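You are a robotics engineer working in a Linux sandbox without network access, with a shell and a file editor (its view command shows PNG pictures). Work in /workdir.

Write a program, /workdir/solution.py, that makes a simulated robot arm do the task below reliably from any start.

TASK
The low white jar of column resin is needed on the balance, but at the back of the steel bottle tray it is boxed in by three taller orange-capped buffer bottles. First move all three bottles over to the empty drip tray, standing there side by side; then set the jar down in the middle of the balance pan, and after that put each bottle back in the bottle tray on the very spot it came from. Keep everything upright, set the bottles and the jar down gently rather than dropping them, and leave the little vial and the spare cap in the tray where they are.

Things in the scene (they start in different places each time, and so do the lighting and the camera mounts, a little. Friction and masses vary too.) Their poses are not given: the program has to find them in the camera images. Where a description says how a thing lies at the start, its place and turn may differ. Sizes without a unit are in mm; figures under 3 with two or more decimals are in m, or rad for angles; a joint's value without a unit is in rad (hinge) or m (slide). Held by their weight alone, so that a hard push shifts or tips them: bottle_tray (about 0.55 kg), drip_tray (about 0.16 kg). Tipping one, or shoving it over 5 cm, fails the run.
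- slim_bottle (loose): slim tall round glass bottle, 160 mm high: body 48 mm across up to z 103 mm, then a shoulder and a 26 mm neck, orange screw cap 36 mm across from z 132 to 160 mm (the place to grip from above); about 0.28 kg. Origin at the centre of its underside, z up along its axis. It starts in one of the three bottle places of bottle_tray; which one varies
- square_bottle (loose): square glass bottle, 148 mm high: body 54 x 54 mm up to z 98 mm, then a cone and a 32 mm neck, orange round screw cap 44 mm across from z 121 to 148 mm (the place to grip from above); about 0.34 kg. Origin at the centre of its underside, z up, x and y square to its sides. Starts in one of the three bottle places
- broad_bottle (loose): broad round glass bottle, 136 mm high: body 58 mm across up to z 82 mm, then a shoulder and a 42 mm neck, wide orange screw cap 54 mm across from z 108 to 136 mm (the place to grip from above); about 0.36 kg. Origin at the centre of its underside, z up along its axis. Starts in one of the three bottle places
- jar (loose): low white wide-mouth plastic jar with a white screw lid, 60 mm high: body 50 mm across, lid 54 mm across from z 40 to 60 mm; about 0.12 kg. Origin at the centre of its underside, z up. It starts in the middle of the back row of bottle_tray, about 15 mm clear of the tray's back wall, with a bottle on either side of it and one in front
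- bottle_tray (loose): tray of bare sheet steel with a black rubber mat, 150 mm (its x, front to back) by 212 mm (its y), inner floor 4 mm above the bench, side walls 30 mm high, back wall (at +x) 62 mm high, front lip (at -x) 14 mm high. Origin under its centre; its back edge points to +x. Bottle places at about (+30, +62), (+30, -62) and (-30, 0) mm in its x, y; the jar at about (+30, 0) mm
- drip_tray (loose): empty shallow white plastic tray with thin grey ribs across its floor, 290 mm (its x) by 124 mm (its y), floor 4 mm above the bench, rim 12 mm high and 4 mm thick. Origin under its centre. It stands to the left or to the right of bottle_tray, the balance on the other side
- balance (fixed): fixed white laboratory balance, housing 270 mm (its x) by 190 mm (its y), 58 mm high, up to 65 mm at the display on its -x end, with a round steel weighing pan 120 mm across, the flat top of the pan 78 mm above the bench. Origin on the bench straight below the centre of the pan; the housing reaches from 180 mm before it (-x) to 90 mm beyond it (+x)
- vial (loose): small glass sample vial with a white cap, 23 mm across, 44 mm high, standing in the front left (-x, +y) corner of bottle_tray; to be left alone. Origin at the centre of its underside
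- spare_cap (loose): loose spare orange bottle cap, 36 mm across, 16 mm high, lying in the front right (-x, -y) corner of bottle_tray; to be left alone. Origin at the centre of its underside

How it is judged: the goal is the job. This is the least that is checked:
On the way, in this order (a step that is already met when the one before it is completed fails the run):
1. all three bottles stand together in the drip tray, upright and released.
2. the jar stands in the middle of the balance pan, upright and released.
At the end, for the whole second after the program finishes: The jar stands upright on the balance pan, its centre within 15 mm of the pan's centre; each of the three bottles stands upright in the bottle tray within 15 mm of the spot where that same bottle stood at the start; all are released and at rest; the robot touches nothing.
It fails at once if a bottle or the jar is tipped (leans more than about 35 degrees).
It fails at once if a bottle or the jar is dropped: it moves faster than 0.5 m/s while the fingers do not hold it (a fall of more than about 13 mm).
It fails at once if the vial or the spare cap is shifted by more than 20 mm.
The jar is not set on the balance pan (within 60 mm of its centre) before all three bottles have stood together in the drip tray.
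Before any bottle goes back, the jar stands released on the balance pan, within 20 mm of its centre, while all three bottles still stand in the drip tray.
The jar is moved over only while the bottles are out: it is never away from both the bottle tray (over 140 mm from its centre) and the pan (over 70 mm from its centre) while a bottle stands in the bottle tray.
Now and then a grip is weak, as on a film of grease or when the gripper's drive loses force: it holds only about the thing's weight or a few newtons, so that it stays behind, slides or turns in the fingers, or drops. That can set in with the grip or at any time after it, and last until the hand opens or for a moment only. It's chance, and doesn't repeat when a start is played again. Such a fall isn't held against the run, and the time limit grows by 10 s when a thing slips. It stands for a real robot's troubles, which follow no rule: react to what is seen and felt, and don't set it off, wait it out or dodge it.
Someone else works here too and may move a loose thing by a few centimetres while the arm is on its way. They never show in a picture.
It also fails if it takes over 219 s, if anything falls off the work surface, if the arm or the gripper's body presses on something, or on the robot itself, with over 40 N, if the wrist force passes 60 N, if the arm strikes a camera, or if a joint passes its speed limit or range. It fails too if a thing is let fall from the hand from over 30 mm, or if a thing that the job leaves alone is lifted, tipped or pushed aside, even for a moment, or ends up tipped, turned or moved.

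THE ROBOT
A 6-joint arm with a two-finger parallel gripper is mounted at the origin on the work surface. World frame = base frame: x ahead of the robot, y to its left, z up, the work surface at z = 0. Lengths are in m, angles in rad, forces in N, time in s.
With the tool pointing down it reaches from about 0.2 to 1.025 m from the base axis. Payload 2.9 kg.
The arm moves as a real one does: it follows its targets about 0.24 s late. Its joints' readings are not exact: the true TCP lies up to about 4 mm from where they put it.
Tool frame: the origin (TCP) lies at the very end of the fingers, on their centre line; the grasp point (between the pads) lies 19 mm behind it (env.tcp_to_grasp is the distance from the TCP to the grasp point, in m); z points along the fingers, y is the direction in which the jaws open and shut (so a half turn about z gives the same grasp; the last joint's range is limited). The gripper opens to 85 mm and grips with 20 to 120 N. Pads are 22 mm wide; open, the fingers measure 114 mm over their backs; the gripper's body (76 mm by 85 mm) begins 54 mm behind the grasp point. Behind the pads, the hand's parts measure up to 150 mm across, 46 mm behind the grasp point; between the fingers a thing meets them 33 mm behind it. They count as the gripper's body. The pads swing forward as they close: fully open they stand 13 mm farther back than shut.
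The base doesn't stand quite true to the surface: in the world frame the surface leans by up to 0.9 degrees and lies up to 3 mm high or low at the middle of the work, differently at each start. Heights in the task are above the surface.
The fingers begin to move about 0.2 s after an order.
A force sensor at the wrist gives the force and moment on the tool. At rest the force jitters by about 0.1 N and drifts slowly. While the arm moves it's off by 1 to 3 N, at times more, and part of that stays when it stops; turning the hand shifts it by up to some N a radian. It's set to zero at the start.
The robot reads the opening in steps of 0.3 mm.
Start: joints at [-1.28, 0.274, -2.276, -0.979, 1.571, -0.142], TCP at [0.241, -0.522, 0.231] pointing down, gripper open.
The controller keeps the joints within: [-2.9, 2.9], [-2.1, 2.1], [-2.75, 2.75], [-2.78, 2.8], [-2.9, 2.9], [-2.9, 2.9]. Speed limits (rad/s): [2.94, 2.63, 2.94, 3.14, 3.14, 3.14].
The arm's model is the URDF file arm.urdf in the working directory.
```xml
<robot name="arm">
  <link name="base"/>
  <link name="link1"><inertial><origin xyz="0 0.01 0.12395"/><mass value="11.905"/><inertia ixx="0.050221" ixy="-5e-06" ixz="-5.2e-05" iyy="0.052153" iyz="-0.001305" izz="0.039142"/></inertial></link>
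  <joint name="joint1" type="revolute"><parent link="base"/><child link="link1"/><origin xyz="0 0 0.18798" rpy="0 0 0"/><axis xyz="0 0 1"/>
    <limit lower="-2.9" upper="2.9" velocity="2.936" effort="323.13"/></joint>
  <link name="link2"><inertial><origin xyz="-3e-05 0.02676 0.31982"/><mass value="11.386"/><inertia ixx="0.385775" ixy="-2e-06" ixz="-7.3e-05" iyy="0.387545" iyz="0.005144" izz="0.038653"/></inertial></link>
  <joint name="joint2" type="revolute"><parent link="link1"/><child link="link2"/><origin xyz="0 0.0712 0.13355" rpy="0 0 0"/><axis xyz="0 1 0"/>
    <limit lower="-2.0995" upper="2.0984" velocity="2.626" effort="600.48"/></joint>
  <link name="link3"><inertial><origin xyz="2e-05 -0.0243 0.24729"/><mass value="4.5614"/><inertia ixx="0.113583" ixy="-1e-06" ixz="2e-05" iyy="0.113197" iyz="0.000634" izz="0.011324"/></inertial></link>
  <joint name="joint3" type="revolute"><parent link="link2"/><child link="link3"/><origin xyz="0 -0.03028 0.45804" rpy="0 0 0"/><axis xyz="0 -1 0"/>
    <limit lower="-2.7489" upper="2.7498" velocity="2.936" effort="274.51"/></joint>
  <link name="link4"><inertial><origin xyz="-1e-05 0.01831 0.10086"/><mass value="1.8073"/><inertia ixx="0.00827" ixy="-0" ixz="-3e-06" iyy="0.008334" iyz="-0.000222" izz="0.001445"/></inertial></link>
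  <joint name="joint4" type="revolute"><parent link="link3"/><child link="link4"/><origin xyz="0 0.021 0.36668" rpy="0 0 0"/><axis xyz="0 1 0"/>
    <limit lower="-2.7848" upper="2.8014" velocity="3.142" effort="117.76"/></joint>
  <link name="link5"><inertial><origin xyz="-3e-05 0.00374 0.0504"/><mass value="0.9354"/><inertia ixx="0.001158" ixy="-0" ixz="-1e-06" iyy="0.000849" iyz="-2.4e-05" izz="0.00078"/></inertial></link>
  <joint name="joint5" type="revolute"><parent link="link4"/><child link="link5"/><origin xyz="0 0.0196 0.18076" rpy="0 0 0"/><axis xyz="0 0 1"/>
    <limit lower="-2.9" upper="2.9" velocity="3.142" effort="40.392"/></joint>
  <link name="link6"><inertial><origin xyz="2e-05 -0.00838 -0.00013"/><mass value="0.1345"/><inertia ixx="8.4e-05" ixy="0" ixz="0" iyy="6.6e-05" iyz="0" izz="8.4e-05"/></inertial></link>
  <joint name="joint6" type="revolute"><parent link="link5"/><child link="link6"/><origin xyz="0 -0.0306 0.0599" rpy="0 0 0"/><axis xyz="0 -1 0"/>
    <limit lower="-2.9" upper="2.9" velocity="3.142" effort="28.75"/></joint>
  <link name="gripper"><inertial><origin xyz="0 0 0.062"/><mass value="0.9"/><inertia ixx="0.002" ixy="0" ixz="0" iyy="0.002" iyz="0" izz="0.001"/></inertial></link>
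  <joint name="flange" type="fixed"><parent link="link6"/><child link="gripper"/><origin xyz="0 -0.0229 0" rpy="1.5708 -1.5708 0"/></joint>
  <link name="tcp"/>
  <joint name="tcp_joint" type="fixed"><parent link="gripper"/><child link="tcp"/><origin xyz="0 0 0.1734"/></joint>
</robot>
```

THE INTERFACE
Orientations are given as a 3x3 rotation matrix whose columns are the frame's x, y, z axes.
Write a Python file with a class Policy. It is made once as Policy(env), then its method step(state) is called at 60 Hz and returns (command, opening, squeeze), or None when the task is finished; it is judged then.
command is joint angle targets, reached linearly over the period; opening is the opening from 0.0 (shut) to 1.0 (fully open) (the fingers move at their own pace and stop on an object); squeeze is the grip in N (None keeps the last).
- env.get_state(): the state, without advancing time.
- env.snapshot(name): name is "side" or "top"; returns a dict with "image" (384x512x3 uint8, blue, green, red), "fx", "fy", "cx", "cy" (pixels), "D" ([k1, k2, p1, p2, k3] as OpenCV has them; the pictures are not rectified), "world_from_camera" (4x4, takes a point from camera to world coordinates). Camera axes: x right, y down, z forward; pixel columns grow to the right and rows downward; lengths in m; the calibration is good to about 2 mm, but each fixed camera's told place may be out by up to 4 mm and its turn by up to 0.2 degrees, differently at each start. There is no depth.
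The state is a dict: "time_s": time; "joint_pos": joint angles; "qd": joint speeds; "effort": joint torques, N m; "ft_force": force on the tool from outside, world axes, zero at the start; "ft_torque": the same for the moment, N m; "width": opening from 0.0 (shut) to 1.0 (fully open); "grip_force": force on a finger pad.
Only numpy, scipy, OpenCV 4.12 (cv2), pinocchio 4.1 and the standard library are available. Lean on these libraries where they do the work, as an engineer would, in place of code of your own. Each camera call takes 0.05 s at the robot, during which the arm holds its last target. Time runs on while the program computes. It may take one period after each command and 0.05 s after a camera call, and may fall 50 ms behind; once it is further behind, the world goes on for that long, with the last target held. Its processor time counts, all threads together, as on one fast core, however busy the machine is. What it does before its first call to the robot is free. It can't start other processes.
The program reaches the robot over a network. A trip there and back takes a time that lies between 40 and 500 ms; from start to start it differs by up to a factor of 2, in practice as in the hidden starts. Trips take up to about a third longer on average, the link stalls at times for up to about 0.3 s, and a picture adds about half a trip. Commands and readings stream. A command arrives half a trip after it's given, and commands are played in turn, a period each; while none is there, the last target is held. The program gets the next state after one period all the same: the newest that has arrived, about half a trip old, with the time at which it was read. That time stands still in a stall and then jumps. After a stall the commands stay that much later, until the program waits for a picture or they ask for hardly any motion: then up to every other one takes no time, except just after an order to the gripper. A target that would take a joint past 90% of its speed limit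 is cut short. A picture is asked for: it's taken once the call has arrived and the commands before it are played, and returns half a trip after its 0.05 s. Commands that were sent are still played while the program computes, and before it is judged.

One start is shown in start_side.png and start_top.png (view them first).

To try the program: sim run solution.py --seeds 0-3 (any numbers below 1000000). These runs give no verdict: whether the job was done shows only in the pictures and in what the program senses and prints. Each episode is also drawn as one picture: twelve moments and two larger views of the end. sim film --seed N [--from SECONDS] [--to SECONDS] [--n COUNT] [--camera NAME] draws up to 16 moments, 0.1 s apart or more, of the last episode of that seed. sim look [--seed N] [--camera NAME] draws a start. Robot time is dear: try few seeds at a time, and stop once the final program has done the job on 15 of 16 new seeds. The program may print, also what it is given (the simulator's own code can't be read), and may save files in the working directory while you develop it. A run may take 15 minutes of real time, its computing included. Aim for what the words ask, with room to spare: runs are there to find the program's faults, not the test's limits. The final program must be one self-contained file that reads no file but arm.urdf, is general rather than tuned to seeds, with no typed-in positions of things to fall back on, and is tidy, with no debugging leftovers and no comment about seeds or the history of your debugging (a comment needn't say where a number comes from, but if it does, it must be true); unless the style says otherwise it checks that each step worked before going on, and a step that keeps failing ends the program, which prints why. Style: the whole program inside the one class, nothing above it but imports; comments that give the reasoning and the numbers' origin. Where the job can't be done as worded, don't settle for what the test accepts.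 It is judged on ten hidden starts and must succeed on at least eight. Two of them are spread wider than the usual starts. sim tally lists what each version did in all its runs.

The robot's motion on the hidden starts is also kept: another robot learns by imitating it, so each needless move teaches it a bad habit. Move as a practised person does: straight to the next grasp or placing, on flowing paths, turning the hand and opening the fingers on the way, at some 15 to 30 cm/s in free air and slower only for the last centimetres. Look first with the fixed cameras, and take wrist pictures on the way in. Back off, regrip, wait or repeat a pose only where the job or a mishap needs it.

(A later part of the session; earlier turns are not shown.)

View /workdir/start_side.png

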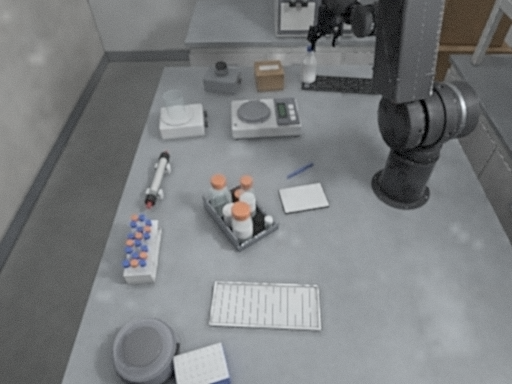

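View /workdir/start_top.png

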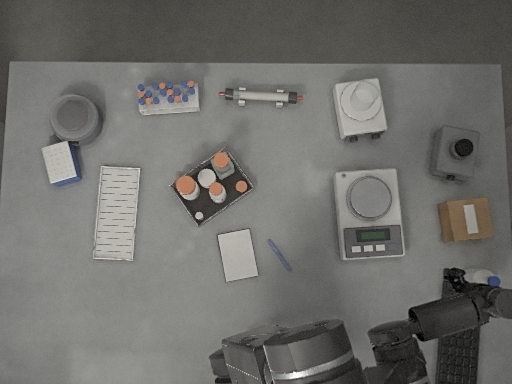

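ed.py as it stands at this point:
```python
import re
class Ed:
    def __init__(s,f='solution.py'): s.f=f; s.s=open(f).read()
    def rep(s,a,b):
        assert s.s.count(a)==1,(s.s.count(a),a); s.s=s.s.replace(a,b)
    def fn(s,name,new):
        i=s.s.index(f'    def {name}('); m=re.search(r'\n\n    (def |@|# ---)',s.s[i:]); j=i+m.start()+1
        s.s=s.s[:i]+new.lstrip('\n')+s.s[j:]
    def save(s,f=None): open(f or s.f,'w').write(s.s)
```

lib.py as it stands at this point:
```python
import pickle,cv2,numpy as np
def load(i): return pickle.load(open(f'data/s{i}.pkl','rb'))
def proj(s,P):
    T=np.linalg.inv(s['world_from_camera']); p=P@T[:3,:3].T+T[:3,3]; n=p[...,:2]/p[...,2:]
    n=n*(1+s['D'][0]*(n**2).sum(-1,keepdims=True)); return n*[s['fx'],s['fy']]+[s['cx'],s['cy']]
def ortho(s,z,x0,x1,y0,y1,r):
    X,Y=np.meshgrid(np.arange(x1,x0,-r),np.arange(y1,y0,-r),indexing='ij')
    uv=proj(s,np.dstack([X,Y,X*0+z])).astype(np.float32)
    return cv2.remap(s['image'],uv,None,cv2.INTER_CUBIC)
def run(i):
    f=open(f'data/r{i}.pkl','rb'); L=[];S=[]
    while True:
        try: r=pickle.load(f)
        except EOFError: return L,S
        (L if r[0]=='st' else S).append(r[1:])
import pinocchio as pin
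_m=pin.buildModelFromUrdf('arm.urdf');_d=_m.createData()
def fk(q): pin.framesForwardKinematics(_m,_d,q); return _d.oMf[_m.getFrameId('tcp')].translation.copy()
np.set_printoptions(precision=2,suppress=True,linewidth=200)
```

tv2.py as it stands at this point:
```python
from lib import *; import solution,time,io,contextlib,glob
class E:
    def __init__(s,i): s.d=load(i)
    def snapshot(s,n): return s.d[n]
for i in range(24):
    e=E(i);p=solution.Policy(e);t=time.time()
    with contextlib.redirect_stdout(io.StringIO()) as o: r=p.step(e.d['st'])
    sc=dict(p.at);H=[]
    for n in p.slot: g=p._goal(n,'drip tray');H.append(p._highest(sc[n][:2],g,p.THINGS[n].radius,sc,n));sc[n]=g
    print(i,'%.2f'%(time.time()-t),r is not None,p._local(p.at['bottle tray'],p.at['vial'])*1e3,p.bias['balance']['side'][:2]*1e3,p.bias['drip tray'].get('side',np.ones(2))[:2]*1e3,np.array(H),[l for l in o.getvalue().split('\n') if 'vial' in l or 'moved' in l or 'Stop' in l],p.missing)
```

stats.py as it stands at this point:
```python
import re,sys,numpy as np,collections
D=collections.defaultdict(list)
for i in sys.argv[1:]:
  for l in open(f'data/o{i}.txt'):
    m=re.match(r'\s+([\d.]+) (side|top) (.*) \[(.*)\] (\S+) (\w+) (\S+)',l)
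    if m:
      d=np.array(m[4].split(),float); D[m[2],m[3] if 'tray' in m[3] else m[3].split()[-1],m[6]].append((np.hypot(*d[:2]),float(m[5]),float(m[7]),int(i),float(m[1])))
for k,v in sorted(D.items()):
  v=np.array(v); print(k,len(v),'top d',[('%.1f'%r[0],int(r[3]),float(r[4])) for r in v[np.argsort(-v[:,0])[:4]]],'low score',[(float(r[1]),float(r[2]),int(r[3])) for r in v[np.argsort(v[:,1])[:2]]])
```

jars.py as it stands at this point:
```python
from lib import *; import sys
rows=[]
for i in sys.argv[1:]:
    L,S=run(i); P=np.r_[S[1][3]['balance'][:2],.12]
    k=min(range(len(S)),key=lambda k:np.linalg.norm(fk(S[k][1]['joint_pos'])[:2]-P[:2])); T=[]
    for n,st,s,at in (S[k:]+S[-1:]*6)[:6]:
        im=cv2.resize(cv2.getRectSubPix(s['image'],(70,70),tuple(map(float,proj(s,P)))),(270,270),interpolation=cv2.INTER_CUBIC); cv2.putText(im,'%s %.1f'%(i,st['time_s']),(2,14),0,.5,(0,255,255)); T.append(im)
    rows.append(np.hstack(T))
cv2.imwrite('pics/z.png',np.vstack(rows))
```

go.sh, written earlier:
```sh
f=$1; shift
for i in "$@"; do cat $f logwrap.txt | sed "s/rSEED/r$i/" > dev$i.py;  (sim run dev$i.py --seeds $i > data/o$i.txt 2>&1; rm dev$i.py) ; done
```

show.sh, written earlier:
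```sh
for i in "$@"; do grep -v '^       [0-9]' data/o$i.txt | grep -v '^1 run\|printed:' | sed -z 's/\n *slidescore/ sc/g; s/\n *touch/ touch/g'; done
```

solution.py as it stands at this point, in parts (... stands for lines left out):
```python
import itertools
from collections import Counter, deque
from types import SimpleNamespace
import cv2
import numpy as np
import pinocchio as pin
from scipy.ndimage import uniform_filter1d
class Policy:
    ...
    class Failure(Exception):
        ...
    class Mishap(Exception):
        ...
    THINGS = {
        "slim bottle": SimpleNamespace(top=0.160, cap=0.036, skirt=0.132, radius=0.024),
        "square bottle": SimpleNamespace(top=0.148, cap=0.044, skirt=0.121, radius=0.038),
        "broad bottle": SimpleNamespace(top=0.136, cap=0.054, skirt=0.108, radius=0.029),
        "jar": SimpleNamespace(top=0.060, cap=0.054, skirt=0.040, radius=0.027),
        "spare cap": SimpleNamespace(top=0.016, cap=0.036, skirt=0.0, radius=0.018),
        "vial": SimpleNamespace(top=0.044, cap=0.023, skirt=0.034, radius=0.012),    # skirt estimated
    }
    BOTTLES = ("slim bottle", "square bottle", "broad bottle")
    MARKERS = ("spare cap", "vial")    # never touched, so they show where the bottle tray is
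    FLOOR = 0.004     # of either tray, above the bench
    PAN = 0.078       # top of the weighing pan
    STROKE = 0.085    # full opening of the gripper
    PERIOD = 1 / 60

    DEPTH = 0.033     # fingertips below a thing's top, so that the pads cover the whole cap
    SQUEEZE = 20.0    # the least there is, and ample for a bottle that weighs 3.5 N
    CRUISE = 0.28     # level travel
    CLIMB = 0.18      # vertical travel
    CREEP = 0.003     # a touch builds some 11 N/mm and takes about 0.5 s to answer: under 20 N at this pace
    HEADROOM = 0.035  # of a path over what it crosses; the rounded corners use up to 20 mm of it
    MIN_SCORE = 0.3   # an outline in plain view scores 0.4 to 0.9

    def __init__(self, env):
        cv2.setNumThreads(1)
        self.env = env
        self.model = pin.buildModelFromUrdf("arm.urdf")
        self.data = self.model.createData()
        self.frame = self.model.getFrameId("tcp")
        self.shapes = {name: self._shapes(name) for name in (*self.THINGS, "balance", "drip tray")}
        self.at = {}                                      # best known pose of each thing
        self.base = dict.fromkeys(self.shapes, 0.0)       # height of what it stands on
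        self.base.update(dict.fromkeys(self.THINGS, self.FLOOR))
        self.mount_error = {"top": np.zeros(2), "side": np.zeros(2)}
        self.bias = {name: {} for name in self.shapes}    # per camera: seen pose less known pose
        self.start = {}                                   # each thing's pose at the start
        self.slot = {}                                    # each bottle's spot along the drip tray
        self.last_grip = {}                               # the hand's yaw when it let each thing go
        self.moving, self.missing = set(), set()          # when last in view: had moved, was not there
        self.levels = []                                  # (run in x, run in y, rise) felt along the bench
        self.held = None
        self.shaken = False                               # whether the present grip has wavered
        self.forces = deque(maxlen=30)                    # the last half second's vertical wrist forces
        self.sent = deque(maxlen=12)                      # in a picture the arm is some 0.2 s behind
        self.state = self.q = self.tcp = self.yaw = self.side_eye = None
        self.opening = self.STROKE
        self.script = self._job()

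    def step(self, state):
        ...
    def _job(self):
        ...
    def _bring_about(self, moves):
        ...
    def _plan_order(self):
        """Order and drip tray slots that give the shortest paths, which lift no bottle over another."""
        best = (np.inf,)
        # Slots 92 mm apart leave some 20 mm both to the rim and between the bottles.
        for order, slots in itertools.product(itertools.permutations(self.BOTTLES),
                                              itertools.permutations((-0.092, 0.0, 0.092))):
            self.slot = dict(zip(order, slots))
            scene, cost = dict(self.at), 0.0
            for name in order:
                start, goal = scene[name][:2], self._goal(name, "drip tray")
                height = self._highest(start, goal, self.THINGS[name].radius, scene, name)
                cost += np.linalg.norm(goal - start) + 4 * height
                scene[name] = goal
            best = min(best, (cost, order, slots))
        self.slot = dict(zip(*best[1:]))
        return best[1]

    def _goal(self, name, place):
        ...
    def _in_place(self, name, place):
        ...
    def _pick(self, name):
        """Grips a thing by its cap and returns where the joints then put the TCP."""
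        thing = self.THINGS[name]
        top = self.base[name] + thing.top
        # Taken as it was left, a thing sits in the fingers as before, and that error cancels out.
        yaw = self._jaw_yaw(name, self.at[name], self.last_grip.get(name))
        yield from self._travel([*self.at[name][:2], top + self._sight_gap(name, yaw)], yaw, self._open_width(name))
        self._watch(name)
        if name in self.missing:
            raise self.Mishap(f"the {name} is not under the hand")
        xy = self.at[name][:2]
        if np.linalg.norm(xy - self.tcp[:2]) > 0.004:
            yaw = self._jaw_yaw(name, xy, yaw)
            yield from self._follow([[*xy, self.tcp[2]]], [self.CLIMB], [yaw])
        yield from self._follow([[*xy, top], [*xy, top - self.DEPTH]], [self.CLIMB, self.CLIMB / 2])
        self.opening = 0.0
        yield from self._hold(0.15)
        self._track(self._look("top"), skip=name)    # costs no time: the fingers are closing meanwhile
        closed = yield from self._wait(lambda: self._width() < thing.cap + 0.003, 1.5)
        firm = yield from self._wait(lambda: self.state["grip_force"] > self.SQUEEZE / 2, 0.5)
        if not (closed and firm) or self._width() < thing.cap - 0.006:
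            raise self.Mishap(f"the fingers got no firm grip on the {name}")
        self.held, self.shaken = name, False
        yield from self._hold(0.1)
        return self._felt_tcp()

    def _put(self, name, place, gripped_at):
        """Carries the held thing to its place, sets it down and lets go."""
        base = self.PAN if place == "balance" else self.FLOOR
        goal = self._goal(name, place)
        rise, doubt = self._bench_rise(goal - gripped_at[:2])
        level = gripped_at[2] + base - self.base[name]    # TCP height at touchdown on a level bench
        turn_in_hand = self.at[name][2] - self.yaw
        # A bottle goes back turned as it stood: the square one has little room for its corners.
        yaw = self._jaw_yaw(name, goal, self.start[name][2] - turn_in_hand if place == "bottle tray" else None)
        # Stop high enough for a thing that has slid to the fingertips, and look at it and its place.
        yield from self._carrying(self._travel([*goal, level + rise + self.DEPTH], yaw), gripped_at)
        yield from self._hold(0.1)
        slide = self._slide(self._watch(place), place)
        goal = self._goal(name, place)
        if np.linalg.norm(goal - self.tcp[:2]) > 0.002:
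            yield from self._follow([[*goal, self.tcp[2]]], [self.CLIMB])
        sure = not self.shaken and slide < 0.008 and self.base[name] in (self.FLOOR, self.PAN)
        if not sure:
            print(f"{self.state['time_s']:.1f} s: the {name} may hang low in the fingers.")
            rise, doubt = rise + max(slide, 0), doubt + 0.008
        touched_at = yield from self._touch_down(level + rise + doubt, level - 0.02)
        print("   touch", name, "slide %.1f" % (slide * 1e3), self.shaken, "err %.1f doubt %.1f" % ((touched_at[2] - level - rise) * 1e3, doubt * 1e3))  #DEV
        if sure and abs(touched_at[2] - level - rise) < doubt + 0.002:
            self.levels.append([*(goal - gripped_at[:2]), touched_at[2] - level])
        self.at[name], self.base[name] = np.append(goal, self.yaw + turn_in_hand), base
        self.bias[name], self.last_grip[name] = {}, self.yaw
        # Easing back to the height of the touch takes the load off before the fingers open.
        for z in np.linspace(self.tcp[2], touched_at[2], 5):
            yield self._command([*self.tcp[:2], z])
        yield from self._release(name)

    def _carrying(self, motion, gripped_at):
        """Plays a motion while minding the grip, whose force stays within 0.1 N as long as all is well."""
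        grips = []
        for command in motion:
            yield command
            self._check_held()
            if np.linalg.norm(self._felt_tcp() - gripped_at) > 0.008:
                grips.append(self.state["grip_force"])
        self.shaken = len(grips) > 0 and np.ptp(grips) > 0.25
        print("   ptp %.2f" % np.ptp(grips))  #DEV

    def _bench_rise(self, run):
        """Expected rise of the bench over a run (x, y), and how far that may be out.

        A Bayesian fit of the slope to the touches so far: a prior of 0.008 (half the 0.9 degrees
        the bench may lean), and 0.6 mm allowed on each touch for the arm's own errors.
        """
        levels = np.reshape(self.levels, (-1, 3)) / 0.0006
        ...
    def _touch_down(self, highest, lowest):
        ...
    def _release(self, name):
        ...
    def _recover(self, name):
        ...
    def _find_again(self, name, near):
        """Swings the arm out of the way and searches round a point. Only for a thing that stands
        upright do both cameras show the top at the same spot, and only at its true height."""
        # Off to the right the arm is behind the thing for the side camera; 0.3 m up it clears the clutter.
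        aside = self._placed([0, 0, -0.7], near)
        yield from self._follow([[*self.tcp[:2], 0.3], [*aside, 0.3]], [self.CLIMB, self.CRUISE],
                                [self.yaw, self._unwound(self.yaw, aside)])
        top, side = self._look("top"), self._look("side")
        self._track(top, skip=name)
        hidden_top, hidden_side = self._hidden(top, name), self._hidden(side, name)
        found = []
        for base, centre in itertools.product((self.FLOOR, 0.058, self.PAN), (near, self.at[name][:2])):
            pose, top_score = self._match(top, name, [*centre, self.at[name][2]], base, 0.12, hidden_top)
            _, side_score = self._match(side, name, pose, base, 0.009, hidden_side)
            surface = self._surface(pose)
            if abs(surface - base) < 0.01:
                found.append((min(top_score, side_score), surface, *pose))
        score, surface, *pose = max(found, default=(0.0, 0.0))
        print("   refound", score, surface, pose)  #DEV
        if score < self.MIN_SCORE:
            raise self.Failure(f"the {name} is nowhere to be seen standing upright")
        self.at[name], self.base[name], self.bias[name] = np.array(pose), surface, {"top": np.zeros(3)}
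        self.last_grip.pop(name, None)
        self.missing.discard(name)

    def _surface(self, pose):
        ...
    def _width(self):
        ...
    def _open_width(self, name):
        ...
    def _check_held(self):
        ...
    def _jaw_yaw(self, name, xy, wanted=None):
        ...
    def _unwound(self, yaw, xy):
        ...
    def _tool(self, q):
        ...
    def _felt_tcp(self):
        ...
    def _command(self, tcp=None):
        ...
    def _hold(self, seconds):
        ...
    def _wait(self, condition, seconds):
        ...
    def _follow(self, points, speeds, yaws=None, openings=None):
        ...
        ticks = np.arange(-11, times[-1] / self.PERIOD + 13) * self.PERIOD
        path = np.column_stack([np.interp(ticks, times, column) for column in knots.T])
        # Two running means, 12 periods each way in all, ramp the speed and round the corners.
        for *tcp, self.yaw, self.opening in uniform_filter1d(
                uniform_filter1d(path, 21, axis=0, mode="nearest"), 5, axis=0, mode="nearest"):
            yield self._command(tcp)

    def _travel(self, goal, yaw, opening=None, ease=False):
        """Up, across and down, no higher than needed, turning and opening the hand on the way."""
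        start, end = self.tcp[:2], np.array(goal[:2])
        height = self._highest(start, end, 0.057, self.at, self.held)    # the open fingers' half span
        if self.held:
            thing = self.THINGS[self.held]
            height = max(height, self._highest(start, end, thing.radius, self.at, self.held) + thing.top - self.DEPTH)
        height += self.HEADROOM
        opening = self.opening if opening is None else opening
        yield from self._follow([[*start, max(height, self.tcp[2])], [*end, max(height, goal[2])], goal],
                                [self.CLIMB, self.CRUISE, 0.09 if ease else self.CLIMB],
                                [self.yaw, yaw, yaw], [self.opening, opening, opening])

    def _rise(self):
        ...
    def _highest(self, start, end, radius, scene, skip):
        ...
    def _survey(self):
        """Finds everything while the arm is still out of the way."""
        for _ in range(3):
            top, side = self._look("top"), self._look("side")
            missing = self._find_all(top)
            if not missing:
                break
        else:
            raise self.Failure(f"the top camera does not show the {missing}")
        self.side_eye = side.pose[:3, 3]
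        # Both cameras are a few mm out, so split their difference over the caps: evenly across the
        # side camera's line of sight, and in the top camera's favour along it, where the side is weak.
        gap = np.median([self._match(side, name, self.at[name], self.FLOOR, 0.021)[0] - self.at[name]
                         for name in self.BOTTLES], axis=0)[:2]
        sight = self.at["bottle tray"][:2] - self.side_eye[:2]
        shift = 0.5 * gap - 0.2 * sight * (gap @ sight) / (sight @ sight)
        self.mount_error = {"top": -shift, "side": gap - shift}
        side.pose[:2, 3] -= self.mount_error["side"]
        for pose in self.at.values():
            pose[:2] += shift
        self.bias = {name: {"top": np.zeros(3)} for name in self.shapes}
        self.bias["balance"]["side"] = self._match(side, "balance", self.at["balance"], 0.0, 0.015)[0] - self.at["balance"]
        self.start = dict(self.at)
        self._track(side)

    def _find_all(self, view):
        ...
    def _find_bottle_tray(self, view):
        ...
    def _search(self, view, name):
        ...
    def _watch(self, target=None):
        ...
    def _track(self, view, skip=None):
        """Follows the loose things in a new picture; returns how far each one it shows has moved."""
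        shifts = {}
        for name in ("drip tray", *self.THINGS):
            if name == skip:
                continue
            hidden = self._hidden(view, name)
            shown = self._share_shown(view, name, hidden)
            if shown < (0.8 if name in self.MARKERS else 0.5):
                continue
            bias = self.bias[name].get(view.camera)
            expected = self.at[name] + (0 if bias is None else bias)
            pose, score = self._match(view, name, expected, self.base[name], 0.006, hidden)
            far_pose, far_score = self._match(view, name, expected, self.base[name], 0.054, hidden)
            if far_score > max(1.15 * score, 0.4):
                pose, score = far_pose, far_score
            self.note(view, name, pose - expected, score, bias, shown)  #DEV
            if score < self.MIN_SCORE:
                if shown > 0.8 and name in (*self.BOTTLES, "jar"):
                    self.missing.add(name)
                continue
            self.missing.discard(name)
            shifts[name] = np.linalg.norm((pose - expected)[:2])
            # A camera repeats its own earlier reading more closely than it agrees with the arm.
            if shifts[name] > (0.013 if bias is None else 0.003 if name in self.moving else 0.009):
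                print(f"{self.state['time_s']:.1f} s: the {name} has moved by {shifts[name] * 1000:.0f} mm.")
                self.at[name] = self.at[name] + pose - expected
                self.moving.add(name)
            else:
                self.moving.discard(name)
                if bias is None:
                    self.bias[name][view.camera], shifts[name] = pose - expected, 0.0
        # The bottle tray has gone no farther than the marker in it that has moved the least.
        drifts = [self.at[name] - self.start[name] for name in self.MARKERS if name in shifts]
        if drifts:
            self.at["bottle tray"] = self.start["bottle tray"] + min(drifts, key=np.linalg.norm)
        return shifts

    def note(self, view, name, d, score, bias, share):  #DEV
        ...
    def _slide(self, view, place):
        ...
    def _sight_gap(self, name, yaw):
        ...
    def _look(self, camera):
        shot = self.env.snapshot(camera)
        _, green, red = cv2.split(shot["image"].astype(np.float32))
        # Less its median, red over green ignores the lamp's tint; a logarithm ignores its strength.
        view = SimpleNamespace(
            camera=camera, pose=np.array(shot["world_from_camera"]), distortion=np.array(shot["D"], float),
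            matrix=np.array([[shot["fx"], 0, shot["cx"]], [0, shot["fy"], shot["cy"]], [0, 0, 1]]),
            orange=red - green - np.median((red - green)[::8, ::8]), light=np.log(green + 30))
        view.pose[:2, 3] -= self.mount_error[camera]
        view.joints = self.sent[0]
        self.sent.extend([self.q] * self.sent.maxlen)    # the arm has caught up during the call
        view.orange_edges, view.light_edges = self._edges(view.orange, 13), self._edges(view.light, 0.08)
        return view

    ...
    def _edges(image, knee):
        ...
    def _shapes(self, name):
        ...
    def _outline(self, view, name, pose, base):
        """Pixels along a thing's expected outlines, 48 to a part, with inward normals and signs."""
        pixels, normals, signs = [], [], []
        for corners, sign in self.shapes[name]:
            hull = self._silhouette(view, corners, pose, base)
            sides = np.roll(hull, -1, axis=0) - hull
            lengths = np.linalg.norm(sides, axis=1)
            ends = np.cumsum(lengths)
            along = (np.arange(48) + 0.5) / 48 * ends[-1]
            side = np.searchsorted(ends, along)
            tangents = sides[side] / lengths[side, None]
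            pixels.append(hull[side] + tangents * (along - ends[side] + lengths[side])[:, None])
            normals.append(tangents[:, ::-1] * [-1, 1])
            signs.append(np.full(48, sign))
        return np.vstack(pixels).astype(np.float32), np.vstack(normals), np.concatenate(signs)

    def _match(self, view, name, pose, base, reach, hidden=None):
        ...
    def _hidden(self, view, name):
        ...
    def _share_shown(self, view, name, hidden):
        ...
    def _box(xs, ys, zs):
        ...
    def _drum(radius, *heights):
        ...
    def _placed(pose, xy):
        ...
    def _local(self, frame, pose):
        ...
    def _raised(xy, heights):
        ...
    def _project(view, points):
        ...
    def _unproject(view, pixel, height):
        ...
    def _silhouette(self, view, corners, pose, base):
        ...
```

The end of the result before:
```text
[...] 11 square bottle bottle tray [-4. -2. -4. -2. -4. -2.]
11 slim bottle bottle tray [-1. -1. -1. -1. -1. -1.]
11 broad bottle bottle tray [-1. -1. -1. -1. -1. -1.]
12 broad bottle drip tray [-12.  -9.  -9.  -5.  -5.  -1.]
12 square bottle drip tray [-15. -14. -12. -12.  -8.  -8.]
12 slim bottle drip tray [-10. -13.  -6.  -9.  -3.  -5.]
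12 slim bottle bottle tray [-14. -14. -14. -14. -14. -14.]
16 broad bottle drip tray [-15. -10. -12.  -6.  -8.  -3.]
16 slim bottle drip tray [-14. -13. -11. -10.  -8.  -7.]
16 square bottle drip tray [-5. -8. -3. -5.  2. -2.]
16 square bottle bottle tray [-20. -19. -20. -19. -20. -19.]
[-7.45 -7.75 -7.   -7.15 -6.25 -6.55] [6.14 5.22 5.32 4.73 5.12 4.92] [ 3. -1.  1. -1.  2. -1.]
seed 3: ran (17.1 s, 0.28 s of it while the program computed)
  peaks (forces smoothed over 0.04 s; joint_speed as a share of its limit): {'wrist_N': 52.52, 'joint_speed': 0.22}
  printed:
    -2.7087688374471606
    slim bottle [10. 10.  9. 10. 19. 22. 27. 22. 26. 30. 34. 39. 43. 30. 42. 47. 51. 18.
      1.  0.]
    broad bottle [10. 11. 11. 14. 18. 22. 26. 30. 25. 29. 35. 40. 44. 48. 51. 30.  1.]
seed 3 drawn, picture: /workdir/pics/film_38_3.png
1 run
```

```bash
cd /workdir; python3 - <<'E'
from ed import Ed
e=Ed()
e.fn('_slide','XXX'); e.rep('XXX\n','')
e.rep('''        self.bias["balance"]["side"] = self._match(side, "balance", self.at["balance"], 0.0, 0.015)[0] - self.at["balance"]
''','')
e.rep('''        self.shaken = False                               # whether the present grip has wavered
''','')
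e.rep("self.held, self.shaken = name, False","self.held = name")
i=e.s.index("        # Stop high enough for a thing"); j=e.s.index("        self.at[name], self.base[name] = np.append(goal")
e.s=e.s[:i]+'''        # Arrive high enough even for a thing that has slid down to the fingertips.
        steady = yield from self._carrying(self._travel([*goal, level + rise + self.DEPTH], yaw), gripped_at)
        if place != "balance":    # the balance is fixed; a tray may have been moved
            self._watch(place)
            goal = self._goal(name, place)
            if np.linalg.norm(goal - self.tcp[:2]) > 0.002:
                yield from self._follow([[*goal, self.tcp[2]]], [self.CLIMB])
        if not steady:
            print(f"{self.state['time_s']:.1f} s: the grip wavered, so the {name} may hang low.")
            doubt = self.DEPTH - 0.005
        elif self.base[name] not in (self.FLOOR, self.PAN):
            doubt += 0.004    # picked up after a fall, from ground that is less well known
        touched_at = yield from self._touch_down(level + rise + doubt, level - 0.025)
        print("   touch", name, "err %.1f doubt %.1f" % ((touched_at[2] - level - rise) * 1e3, doubt * 1e3))  #DEV
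        if steady and abs(touched_at[2] - level - rise) < doubt + 0.002:
            self.levels.append([*(goal - gripped_at[:2]), touched_at[2] - level])
'''+e.s[j:]
e.fn('_carrying','''
    def _carrying(self, motion, gripped_at):
        """Plays a motion while minding the grip; returns whether that stayed steady."""
        grips = []
        for command in motion:
            yield command
            self._check_held()
            if np.linalg.norm(self._felt_tcp() - gripped_at) > 0.006:
                grips.append(self.state["grip_force"])
        print("   ptp %.2f" % np.ptp(grips))  #DEV
        # Once the thing is in the air, a sound grip's force keeps within 0.1 N.
        return not grips or np.ptp(grips) < 0.12
''')
e.rep("MIN_SCORE = 0.3   # an outline in plain view scores 0.4 to 0.9","MIN_SCORE = 0.3   # an outline in plain view scores about 0.4 to 0.9")
e.rep('''            if name == skip:
                continue
            hidden''','''            # On the mirroring pan the white jar may show either lighter or darker, or hardly at all.
            faint = name == "jar" and self.base[name] != self.FLOOR
            if name == skip or (faint and view.camera == "side"):
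                continue
            hidden''')
e.rep('''            if far_score > max(1.15 * score, 0.4):
''','''            # Stray bright edges are common and orange ones are not, so a white thing needs more proof.
            if far_score > max(1.15 * score, 0.6 if name in ("jar", "vial") else 0.4):
''')
e.rep('''                if shown > 0.8 and name in (*self.BOTTLES, "jar"):''','''                if score < self.MIN_SCORE / 2 and shown > 0.8 and name in (*self.BOTTLES, "jar") and not faint:''')
e.rep('''            if shifts[name] > (0.013 if bias is None else 0.003 if name in self.moving else 0.009):
''','''            scatter = 0.015 if bias is None or name in self.MARKERS else 0.010
            if shifts[name] > (0.003 if name in self.moving and bias is not None else scatter):
''')
e.rep('''            expected = self.at[name] + (0 if bias is None else bias)
''','''            # Until a camera has seen a parked bottle, take it to err there as it does for the tray.
            parked = name in self.BOTTLES and self._in_place(name, "drip tray")
            likely = self.bias["drip tray"].get(view.camera, 0) * parked
            expected = self.at[name] + (likely if bias is None else bias)
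''')
e.rep("shifts[name] = pose - expected, 0.0","shifts[name] = pose - self.at[name], 0.0")
e.rep("self._edges(view.orange, 13)","self._edges(view.orange, 10)")
e.rep('''            hull = self._silhouette(view, corners, pose, base)
''','''            if name == "jar" and view.camera == "top":
                corners = corners[corners[:, 2] == corners[:, 2].max()]    # its sides are in shade: the lid alone
            hull = self._silhouette(view, corners, pose, base)
''')
e.rep('''            _, side_score = self._match(side, name, pose, base, 0.009, hidden_side)
            surface = self._surface(pose)
            if abs(surface - base) < 0.01:
                found.append((min(top_score, side_score), surface, *pose))
''','''            # A bottle stands if both cameras put its cap at one spot; the jar, if its lid shows clearly round.
            upright = top_score > 0.5 if name == "jar" else \\
                self._match(side, name, pose, base, 0.009, hidden_side)[1] > self.MIN_SCORE
            if upright and abs(self._surface(pose) - base) < 0.01:
                found.append((top_score, self._surface(pose), *pose))
''')
e.rep('''        """Swings the arm out of the way and searches round a point. Only for a thing that stands
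        upright do both cameras show the top at the same spot, and only at its true height."""''','''        """Swings the arm out of the way and searches round a point and round the thing's last place."""''')
e.rep("Slots 92 mm apart leave some 20 mm both","Slots 88 mm apart leave some 20 mm both"); e.rep("(-0.092, 0.0, 0.092)","(-0.088, 0.0, 0.088)")
e.rep("opening=None, ease=False","opening=None"); e.rep("0.09 if ease else self.CLIMB","self.CLIMB")
e.save()
E
cat > judge.py <<'E'
# offline check from the program's own pictures: last unhidden sighting against the first
from lib import *; import solution,sys,io,contextlib
class E:
  def snapshot(s,n): return s.s
for i in sys.argv[1:]:
  L,S=run(i); e=E(); p=solution.Policy(e)
  class E0:
    def snapshot(s,n): return S[n=='side'][2]
  p.env=E0()
  with contextlib.redirect_stdout(io.StringIO()): p.step(L[0][0])
  p.env=e; ref={n:dict(p.bias[n]) for n in p.BOTTLES}; p.at['jar']=p.at['balance'].copy(); p.base['jar']=p.PAN; out=[]
  for n in (*p.BOTTLES,'jar'):
    for c,st,s,at in S[::-1]:
      if n=='jar' and c=='side': continue
      e.s=s; p.state=st; p.sent.extend([st['joint_pos']]*12); v=p._look(c); h=p._hidden(v,n)
      if p._share_shown(v,n,h)<.5: continue
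      q,sc=p._match(v,n,p.at[n],p.base[n],.018,h); d=(q-p.at[n]-ref.get(n,{}).get(c,0))[:2]*1e3
      out.append('%s %.1fmm(%s %.2f)'%(n[:5],np.hypot(*d),c[0],sc)); break
  print(i,' '.join(out))
E
python3 tv2.py | grep -c "True \["; python3 judge.py 2 5 6 11 14 12 16
time bash go.sh solution.py 12 15 19 21;  bash show.sh 12 15 19 21; python3 stats.py 12 15 19 21; python3 judge.py 12 15 19 21
```

```text
0
2 slim  4.6mm(s 0.71) squar 7.1mm(s 0.72) broad 5.5mm(s 0.70) jar 5.0mm(t 0.65)
5 slim  2.3mm(t 0.74) squar 0.7mm(t 0.76) broad 0.0mm(s 0.74) jar 4.2mm(t 0.85)
6 slim  3.2mm(t 0.64) squar 0.7mm(s 0.63) broad 3.5mm(t 0.69) jar 6.7mm(t 0.75)
11 slim  6.1mm(t 0.76) squar 1.0mm(s 0.61) broad 1.7mm(s 0.61) jar 3.7mm(t 0.79)
14 slim  3.0mm(s 0.48) squar 1.7mm(t 0.69) broad 0.7mm(s 0.65) jar 0.4mm(t 0.78)
12 slim  0.8mm(s 0.56) squar 13.7mm(s 0.00) broad 28.8mm(s 0.10) jar 1.7mm(t 0.62)
16 slim  20.7mm(s 0.14) squar 1.3mm(s 0.58) broad 12.1mm(s 0.00) jar 9.9mm(t 0.77)
seed 12: ran (81.93 s, 0.56 s of it while the program computed)
  peaks (forces smoothed over 0.04 s; joint_speed as a share of its limit): {'wrist_N': 22.28, 'joint_speed': 0.33}
       ptp 0.03 touch broad bottle err 1.2 doubt 6.2
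       ptp 0.03 touch square bottle err 1.2 doubt 2.4
       ptp 0.03 touch slim bottle err -0.2 doubt 1.9
       ptp 0.01 touch jar err -1.1 doubt 3.9
       ptp 0.04 touch slim bottle err 0.4 doubt 1.7
       ptp 0.03 touch square bottle err -0.1 doubt 1.4
       ptp 0.03 touch broad bottle err 0.3 doubt 1.5
    Done: the jar is on the balance and the bottles are back.
seed 12 drawn, picture: /workdir/pics/film_39_12.png
seed 15: ran (85.65 s, 0.82 s of it while the program computed)
  peaks (forces smoothed over 0.04 s; joint_speed as a share of its limit): {'wrist_N': 17.67, 'joint_speed': 0.26}
       ptp 0.01 touch slim bottle err 5.5 doubt 7.4
       ptp 0.03 touch square bottle err -0.1 doubt 2.7
       ptp 0.04 touch broad bottle err 0.3 doubt 1.9
       ptp 0.02 touch jar err -0.2 doubt 3.3
       ptp 0.04 touch broad bottle err 0.2 doubt 1.6
       ptp 0.03 touch square bottle err 0.3 doubt 1.6
       ptp 0.02 touch slim bottle err 0.0 doubt 1.4
    Done: the jar is on the balance and the bottles are back.
seed 15 drawn, picture: /workdir/pics/film_40_15.png
seed 19: ran (54.8 s, 0.5 s of it while the program computed)
  peaks (forces smoothed over 0.04 s; joint_speed as a share of its limit): {'wrist_N': 21.34, 'joint_speed': 0.29}
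       ptp 0.03 touch broad bottle err 2.2 doubt 7.1
       ptp 0.04 touch square bottle err 0.5 doubt 2.1
       ptp 0.04 touch slim bottle err -1.3 doubt 2.5
       ptp 0.01 touch jar err -1.0 doubt 4.6
    Stopped: the point [ 0.377 -0.154  0.2  ] is out of the arm's reach.
seed 19 drawn, picture: /workdir/pics/film_41_19.png
seed 21: ran (83.34 s, 0.78 s of it while the program computed)
  peaks (forces smoothed over 0.04 s; joint_speed as a share of its limit): {'wrist_N': 23.64, 'joint_speed': 0.37}
       ptp 0.03 touch broad bottle err 1.3 doubt 6.7
       ptp 0.05 touch slim bottle err -0.0 doubt 2.2
       ptp 0.03 touch square bottle err -1.8 doubt 2.9
       ptp 0.02 touch jar err 2.2 doubt 3.5
       ptp 0.01 touch square bottle err 0.8 doubt 1.6
       ptp 0.06 touch slim bottle err 0.5 doubt 1.6
       ptp 0.03 touch broad bottle err 0.2 doubt 1.5
    Done: the jar is on the balance and the bottles are back.
seed 21 drawn, picture: /workdir/pics/film_42_21.png
('side', 'bottle', 'False') 85 top d [('7.7', 15, 83.9), ('7.6', 15, 80.0), ('6.3', 21, 81.5), ('5.6', 21, 16.3)] low score [(0.51, 1.0, 12), (0.51, 1.0, 12)]
('side', 'bottle', 'True') 33 top d [('8.2', 21, 27.8), ('6.6', 15, 74.7), ('6.6', 21, 72.6), ('6.5', 21, 40.0)] low score [(0.48, 0.93, 12), (0.52, 0.83, 12)]
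('side', 'cap', 'False') 25 top d [('3.1', 21, 32.9), ('1.6', 21, 55.7), ('1.5', 12, 30.9), ('1.0', 12, 20.4)] low score [(0.35, 1.0, 12), (0.35, 1.0, 12)]
('side', 'cap', 'True') 4 top d [('2.8', 21, 21.5), ('2.1', 15, 20.4), ('1.5', 19, 22.5), ('0.4', 12, 9.3)] low score [(0.36, 1.0, 12), (0.58, 1.0, 19)]
('side', 'drip tray', 'False') 43 top d [('1.8', 12, 30.9), ('1.8', 12, 60.4), ('1.4', 19, 28.9), ('1.2', 12, 49.6)] low score [(0.45, 0.92, 12), (0.48, 0.92, 12)]
('side', 'drip tray', 'True') 4 top d [('10.3', 12, 0.0), ('5.0', 21, 0.0), ('4.9', 15, 0.0), ('0.6', 19, 0.0)] low score [(0.45, 1.0, 12), (0.61, 1.0, 21)]
('side', 'jar', 'False') 16 top d [('4.9', 15, 27.0), ('4.9', 15, 20.4), ('2.7', 15, 32.7), ('2.6', 15, 15.0)] low score [(0.83, 0.86, 15), (0.89, 0.84, 12)]
('side', 'jar', 'True') 4 top d [('3.0', 19, 9.5), ('2.3', 15, 8.7), ('1.3', 12, 30.9), ('0.8', 21, 9.0)] low score [(0.81, 0.56, 15), (0.9, 1.0, 12)]
('side', 'vial', 'False') 46 top d [('13.4', 15, 51.1), ('4.0', 19, 22.5), ('4.0', 19, 28.9), ('4.0', 19, 34.7)] low score [(0.1, 1.0, 15), (0.86, 1.0, 19)]
('side', 'vial', 'True') 4 top d [('4.7', 12, 0.0), ('3.1', 19, 0.0), ('2.2', 15, 0.0), ('0.4', 21, 0.0)] low score [(0.93, 1.0, 15), (0.93, 1.0, 19)]
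('top', 'bottle', 'False') 27 top d [('1.4', 15, 16.6), ('1.4', 21, 17.9), ('1.2', 21, 5.6), ('0.6', 12, 39.1)] low score [(0.53, 0.64, 21), (0.59, 0.53, 21)]
('top', 'bottle', 'True') 18 top d [('7.6', 21, 29.3), ('5.9', 21, 74.1), ('4.9', 21, 41.6), ('4.1', 21, 17.9)] low score [(0.56, 1.0, 19), (0.64, 1.0, 21)]
('top', 'cap', 'False') 15 top d [('1.6', 19, 5.8), ('1.3', 21, 41.6), ('0.6', 21, 52.1), ('0.4', 15, 76.4)] low score [(0.48, 1.0, 21), (0.6, 1.0, 21)]
('top', 'drip tray', 'False') 19 top d [('1.2', 19, 18.5), ('1.0', 19, 30.7), ('0.7', 19, 5.8), ('0.7', 21, 29.3)] low score [(0.66, 0.93, 21), (0.67, 0.95, 21)]
('top', 'jar', 'False') 7 top d [('4.2', 15, 28.6), ('3.0', 21, 29.3), ('0.7', 12, 27.3), ('0.3', 12, 62.1)] low score [(0.6, 1.0, 12), (0.61, 1.0, 12)]
('top', 'jar', 'True') 5 top d [('4.0', 12, 51.3), ('3.4', 21, 52.1), ('2.1', 15, 52.9), ('2.0', 15, 65.3)] low score [(0.07, 1.0, 15), (0.07, 1.0, 15)]
('top', 'vial', 'False') 17 top d [('0.8', 15, 16.6), ('0.7', 19, 43.8), ('0.6', 15, 28.6), ('0.6', 12, 72.2)] low score [(0.93, 1.0, 15), (0.94, 1.0, 12)]
12 slim  0.5mm(s 0.56) squar 4.0mm(s 0.50) broad 3.3mm(s 0.54) jar 4.4mm(t 0.61)
15 slim  3.8mm(s 0.60) squar 2.3mm(s 0.58) broad 3.9mm(t 0.72) jar 22.6mm(t 0.19)
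19 slim  15.1mm(s 0.01) squar 23.2mm(s 0.02) broad 20.1mm(s 0.01) jar 14.4mm(t 0.25)
21 slim  7.4mm(s 0.62) squar 1.0mm(t 0.66) broad 1.9mm(s 0.68) jar 3.6mm(t 0.83)
Traceback (most recent call last):
  File "/workdir/tv2.py", line 10, in <module>
    print(i,'%.2f'%(time.time()-t),r is not None,p._local(p.at['bottle tray'],p.at['vial'])*1e3,p.bias['balance']['side'][:2]*1e3,p.bias['drip tray'].get('side',np.ones(2))[:2]*1e3,np.array(H),[l for l in o.getvalue().split('\n') if 'vial' in l or 'moved' in l or 'Stop' in l],p.missing)
                                                                                                ~~~~~~~~~~~~~~~~~^^^^^^^^
KeyError: 'side'

real	5m19.838s
user	0m0.142s
sys	0m0.049s
```

```bash
cd /workdir; python3 jars.py 15 19 >/dev/null; cat > tc.py <<'E'
from lib import *; import solution,sys,io,contextlib,re
L,S=run(19); print([l[1][0] for l in L if l[1]][-1], S[-1][3]['balance'],S[-1][3]['drip tray'])
p=solution.Policy(None)
for i in (2,5,6,11,12,14,15,21):
  L,S=run(i); ev=[]
  for a,b in zip(L,L[1:]):
    if b[1] and (a[1][1]==0)!=(b[1][1]==0): ev.append((b[2][:2],p._tool(b[1][0]).rotation[:2,0].copy(),b[0]['time_s']))
  R={}
  for l in open(f'data/o{i}.txt'):
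    m=re.match(r'\s+([\d.]+) top (.* bottle) \[(.*)\] \S+ True',l)
    if m: R.setdefault(m[2],[]).append((float(m[1]),np.array(m[3].split(),float)[:2]))
  A=[];b=[];N=[]
  for k in range(3):
    n=min(p.BOTTLES,key=lambda n:np.linalg.norm(S[1][3][n][:2]-ev[2*k][0])); N.append(n)
    A.append(np.eye(2)-np.outer(ev[2*k+1][1],ev[2*k][1])); b.append(R[n][0][1])
  A=np.vstack(A);b=np.hstack(b); e=np.linalg.solve(A.T@A+.2*np.eye(2),A.T@b)
  print(i,'e',e,'res',b-A@e,[(e-ev[2*k][1]*(e@ev[2*k][1]),R[n][-1][1]) for k,n in enumerate(N) if len(R[n])>1])
E
python3 tc.py
```

View /workdir/pics/z.png

```text
[-0.6   0.11 -2.73 -1.27  1.57 -0.29] [ 0.4  -0.43 -0.02] [0.41 0.4  0.02]
2 e [2.52 3.46] res [ 1.2   0.43 -1.18  0.1   0.22 -1.09] [(array([ 1.48, -0.4 ]), array([ 4.3, -1.6])), (array([ 1.48, -0.4 ]), array([ 6.3, -2. ]))]
5 e [3.31 1.16] res [ 1.39  3.31 -0.01  3.31 -0.68  3.5 ] [(array([ 3.31, -0.01]), array([-0.3, -0.6])), (array([ 3.31, -0.01]), array([-2.3,  0.3]))]
6 e [-0.89 -0.63] res [-0.01 -0.04 -0.57 -0.36 -0.17  0.99] [(array([-0.99, -0.26]), array([-2.6, -2. ])), (array([-0.83, -0.69]), array([ 3. , -6.7]))]
11 e [-2.63 -1.63] res [ 1.03 -0.02 -2.29  0.4   0.38  0.23] [(array([-2.69, -1.54]), array([-4.3, -4.3])), (array([-1.26,  0.73]), array([0.6, 1. ]))]
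12 e [-0.59 -1.95] res [ 0.11 -0.04  0.41 -1.44 -0.7   0.54] [(array([-0.41,  0.04]), array([2., 0.])), (array([-0.41,  0.04]), array([0.4, 1. ]))]
14 e [-0.16 -0.53] res [ 0.31  0.81 -1.23  1.52 -0.34  0.36] [(array([-0.31, -0.11]), array([-0.7,  0. ])), (array([-0.35, -0.34]), array([-0.7, -1. ]))]
15 e [-0.59 -0.5 ] res [ 1.78  1.31 -0.46  2.65 -0.73  2.11] [(array([-0.54,  0.05]), array([-3.7,  0.3])), (array([-0.54,  0.05]), array([-3.7,  1.3]))]
21 e [1.8  3.52] res [-0.08  3.43  1.15 -0.44 -0.28  1.58] [(array([2.08, 0.17]), array([4.3, 4. ])), (array([-0.19,  0.11]), array([-0.3, -1. ]))]
```

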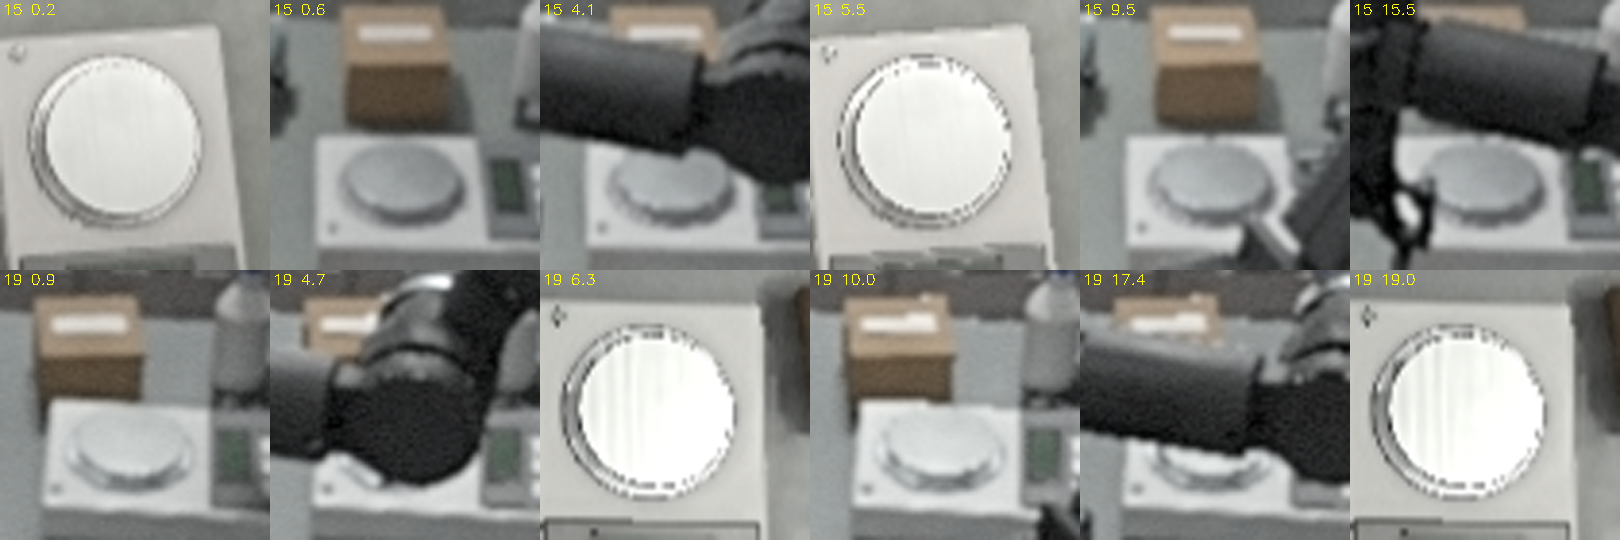

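```bash
cd /workdir; cat > tr.py <<'E'
from lib import *; import solution,io,contextlib
for z in (.03,.07,.105,.13,.2,.3):
    p=solution.Policy(None); p.q=np.array([-1.28, 0.274, -2.276, -0.979, 1.571, -0.142]); p.yaw=-2.7; t=fk(p.q); d=t[:2]/np.linalg.norm(t[:2])
    for zz in np.linspace(t[2],z,100): p._command([*t[:2],zz])
    try:
        for r in np.arange(.575,.2,-.001): p._command([*d*r,z])
    except p.Failure: print(z,round(r,3),p.q)
class E:
    def __init__(s,i): s.d=load(i)
    def snapshot(s,n): return s.d[n]
for i in range(24):
    e=E(i);p=solution.Policy(e)
    with contextlib.redirect_stdout(io.StringIO()) as o: r=p.step(e.d['st'])
    print(i,r is not None,p.at['drip tray'],p.at['balance'],p.at['bottle tray'],'near slot r %.3f'%min(np.linalg.norm(p._goal(n,'drip tray')) for n in p.BOTTLES))
E
python3 tr.py
```

```text
0.03 0.428 [-1.33  1.04 -2.73 -2.2   1.57 -0.2 ]
0.07 0.437 [-1.33  0.82 -2.73 -1.98  1.57 -0.2 ]
0.105 0.438 [-1.32  0.64 -2.73 -1.8   1.57 -0.2 ]
0.13 0.435 [-1.33  0.51 -2.73 -1.67  1.57 -0.2 ]
0.2 0.408 [-1.34  0.11 -2.73 -1.27  1.57 -0.21]
0 True [ 0.48 -0.4   0.05] [ 0.54  0.31 -0.11] [ 0.56 -0.11 -0.45] near slot r 0.564
1 True [ 0.43 -0.28 -0.02] [0.57 0.39 0.02] [0.6  0.12 0.05] near slot r 0.442
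2 True [ 0.52 -0.27 -0.11] [ 0.45  0.26 -0.07] [ 0.64 -0.06 -0.27] near slot r 0.507
3 True [ 0.51 -0.44 -0.08] [0.39 0.42 0.02] [0.55 0.03 0.46] near slot r 0.609
4 True [ 0.49 -0.38 -0.08] [ 0.49  0.34 -0.  ] [ 0.59 -0.08 -0.61] near slot r 0.549
5 True [ 0.39  0.42 -0.11] [ 0.5  -0.39 -0.07] [ 0.55 -0.08  0.01] near slot r 0.527
6 True [ 0.61  0.25 -0.04] [ 0.4  -0.31  0.08] [ 0.54  0.05 -0.  ] near slot r 0.580
7 True [ 0.55 -0.45  0.08] [ 0.45  0.27 -0.04] [ 0.66 -0.06 -0.26] near slot r 0.648
8 True [ 0.53  0.35 -0.03] [ 0.47 -0.4  -0.08] [0.59 0.11 0.12] near slot r 0.563
9 True [0.44 0.43 0.1 ] [ 0.56 -0.41 -0.1 ] [ 0.65  0.   -0.  ] near slot r 0.547
10 True [ 0.53 -0.42  0.09] [ 0.56  0.35 -0.03] [ 0.61 -0.02 -0.27] near slot r 0.614
11 True [ 0.37  0.44 -0.09] [ 0.48 -0.44 -0.  ] [ 0.62 -0.04 -0.69] near slot r 0.527
12 True [ 0.52 -0.26 -0.1 ] [0.43 0.44 0.01] [ 0.61  0.1  -0.05] near slot r 0.500
13 True [ 0.51 -0.35 -0.12] [0.57 0.33 0.08] [0.64 0.1  0.15] near slot r 0.539
14 True [0.58 0.28 0.06] [ 0.44 -0.45 -0.13] [ 0.66 -0.07  0.26] near slot r 0.564
15 True [ 0.49  0.45 -0.04] [ 0.43 -0.38  0.08] [ 0.57 -0.08 -0.25] near slot r 0.602
16 True [ 0.52 -0.38  0.08] [0.44 0.31 0.04] [0.61 0.05 0.24] near slot r 0.581
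17 True [0.45 0.35 0.03] [ 0.57 -0.36  0.04] [ 0.5  -0.08 -0.45] near slot r 0.506
18 True [0.44 0.41 0.02] [ 0.47 -0.39  0.06] [ 0.64  0.07 -0.39] near slot r 0.539
19 True [0.41 0.4  0.02] [ 0.4  -0.43 -0.02] [ 0.6  -0.06 -0.43] near slot r 0.517
20 True [0.46 0.34 0.12] [ 0.48 -0.39 -0.07] [ 0.62  0.04 -0.22] near slot r 0.497
21 True [ 0.41  0.39 -0.1 ] [ 0.47 -0.3   0.04] [ 0.63 -0.01 -0.  ] near slot r 0.512
22 True [0.53 0.38 0.08] [ 0.47 -0.41 -0.1 ] [0.67 0.08 0.19] near slot r 0.579
23 True [ 0.48 -0.38 -0.07] [ 0.53  0.31 -0.05] [ 0.58 -0.08 -0.4 ] near slot r 0.535
```

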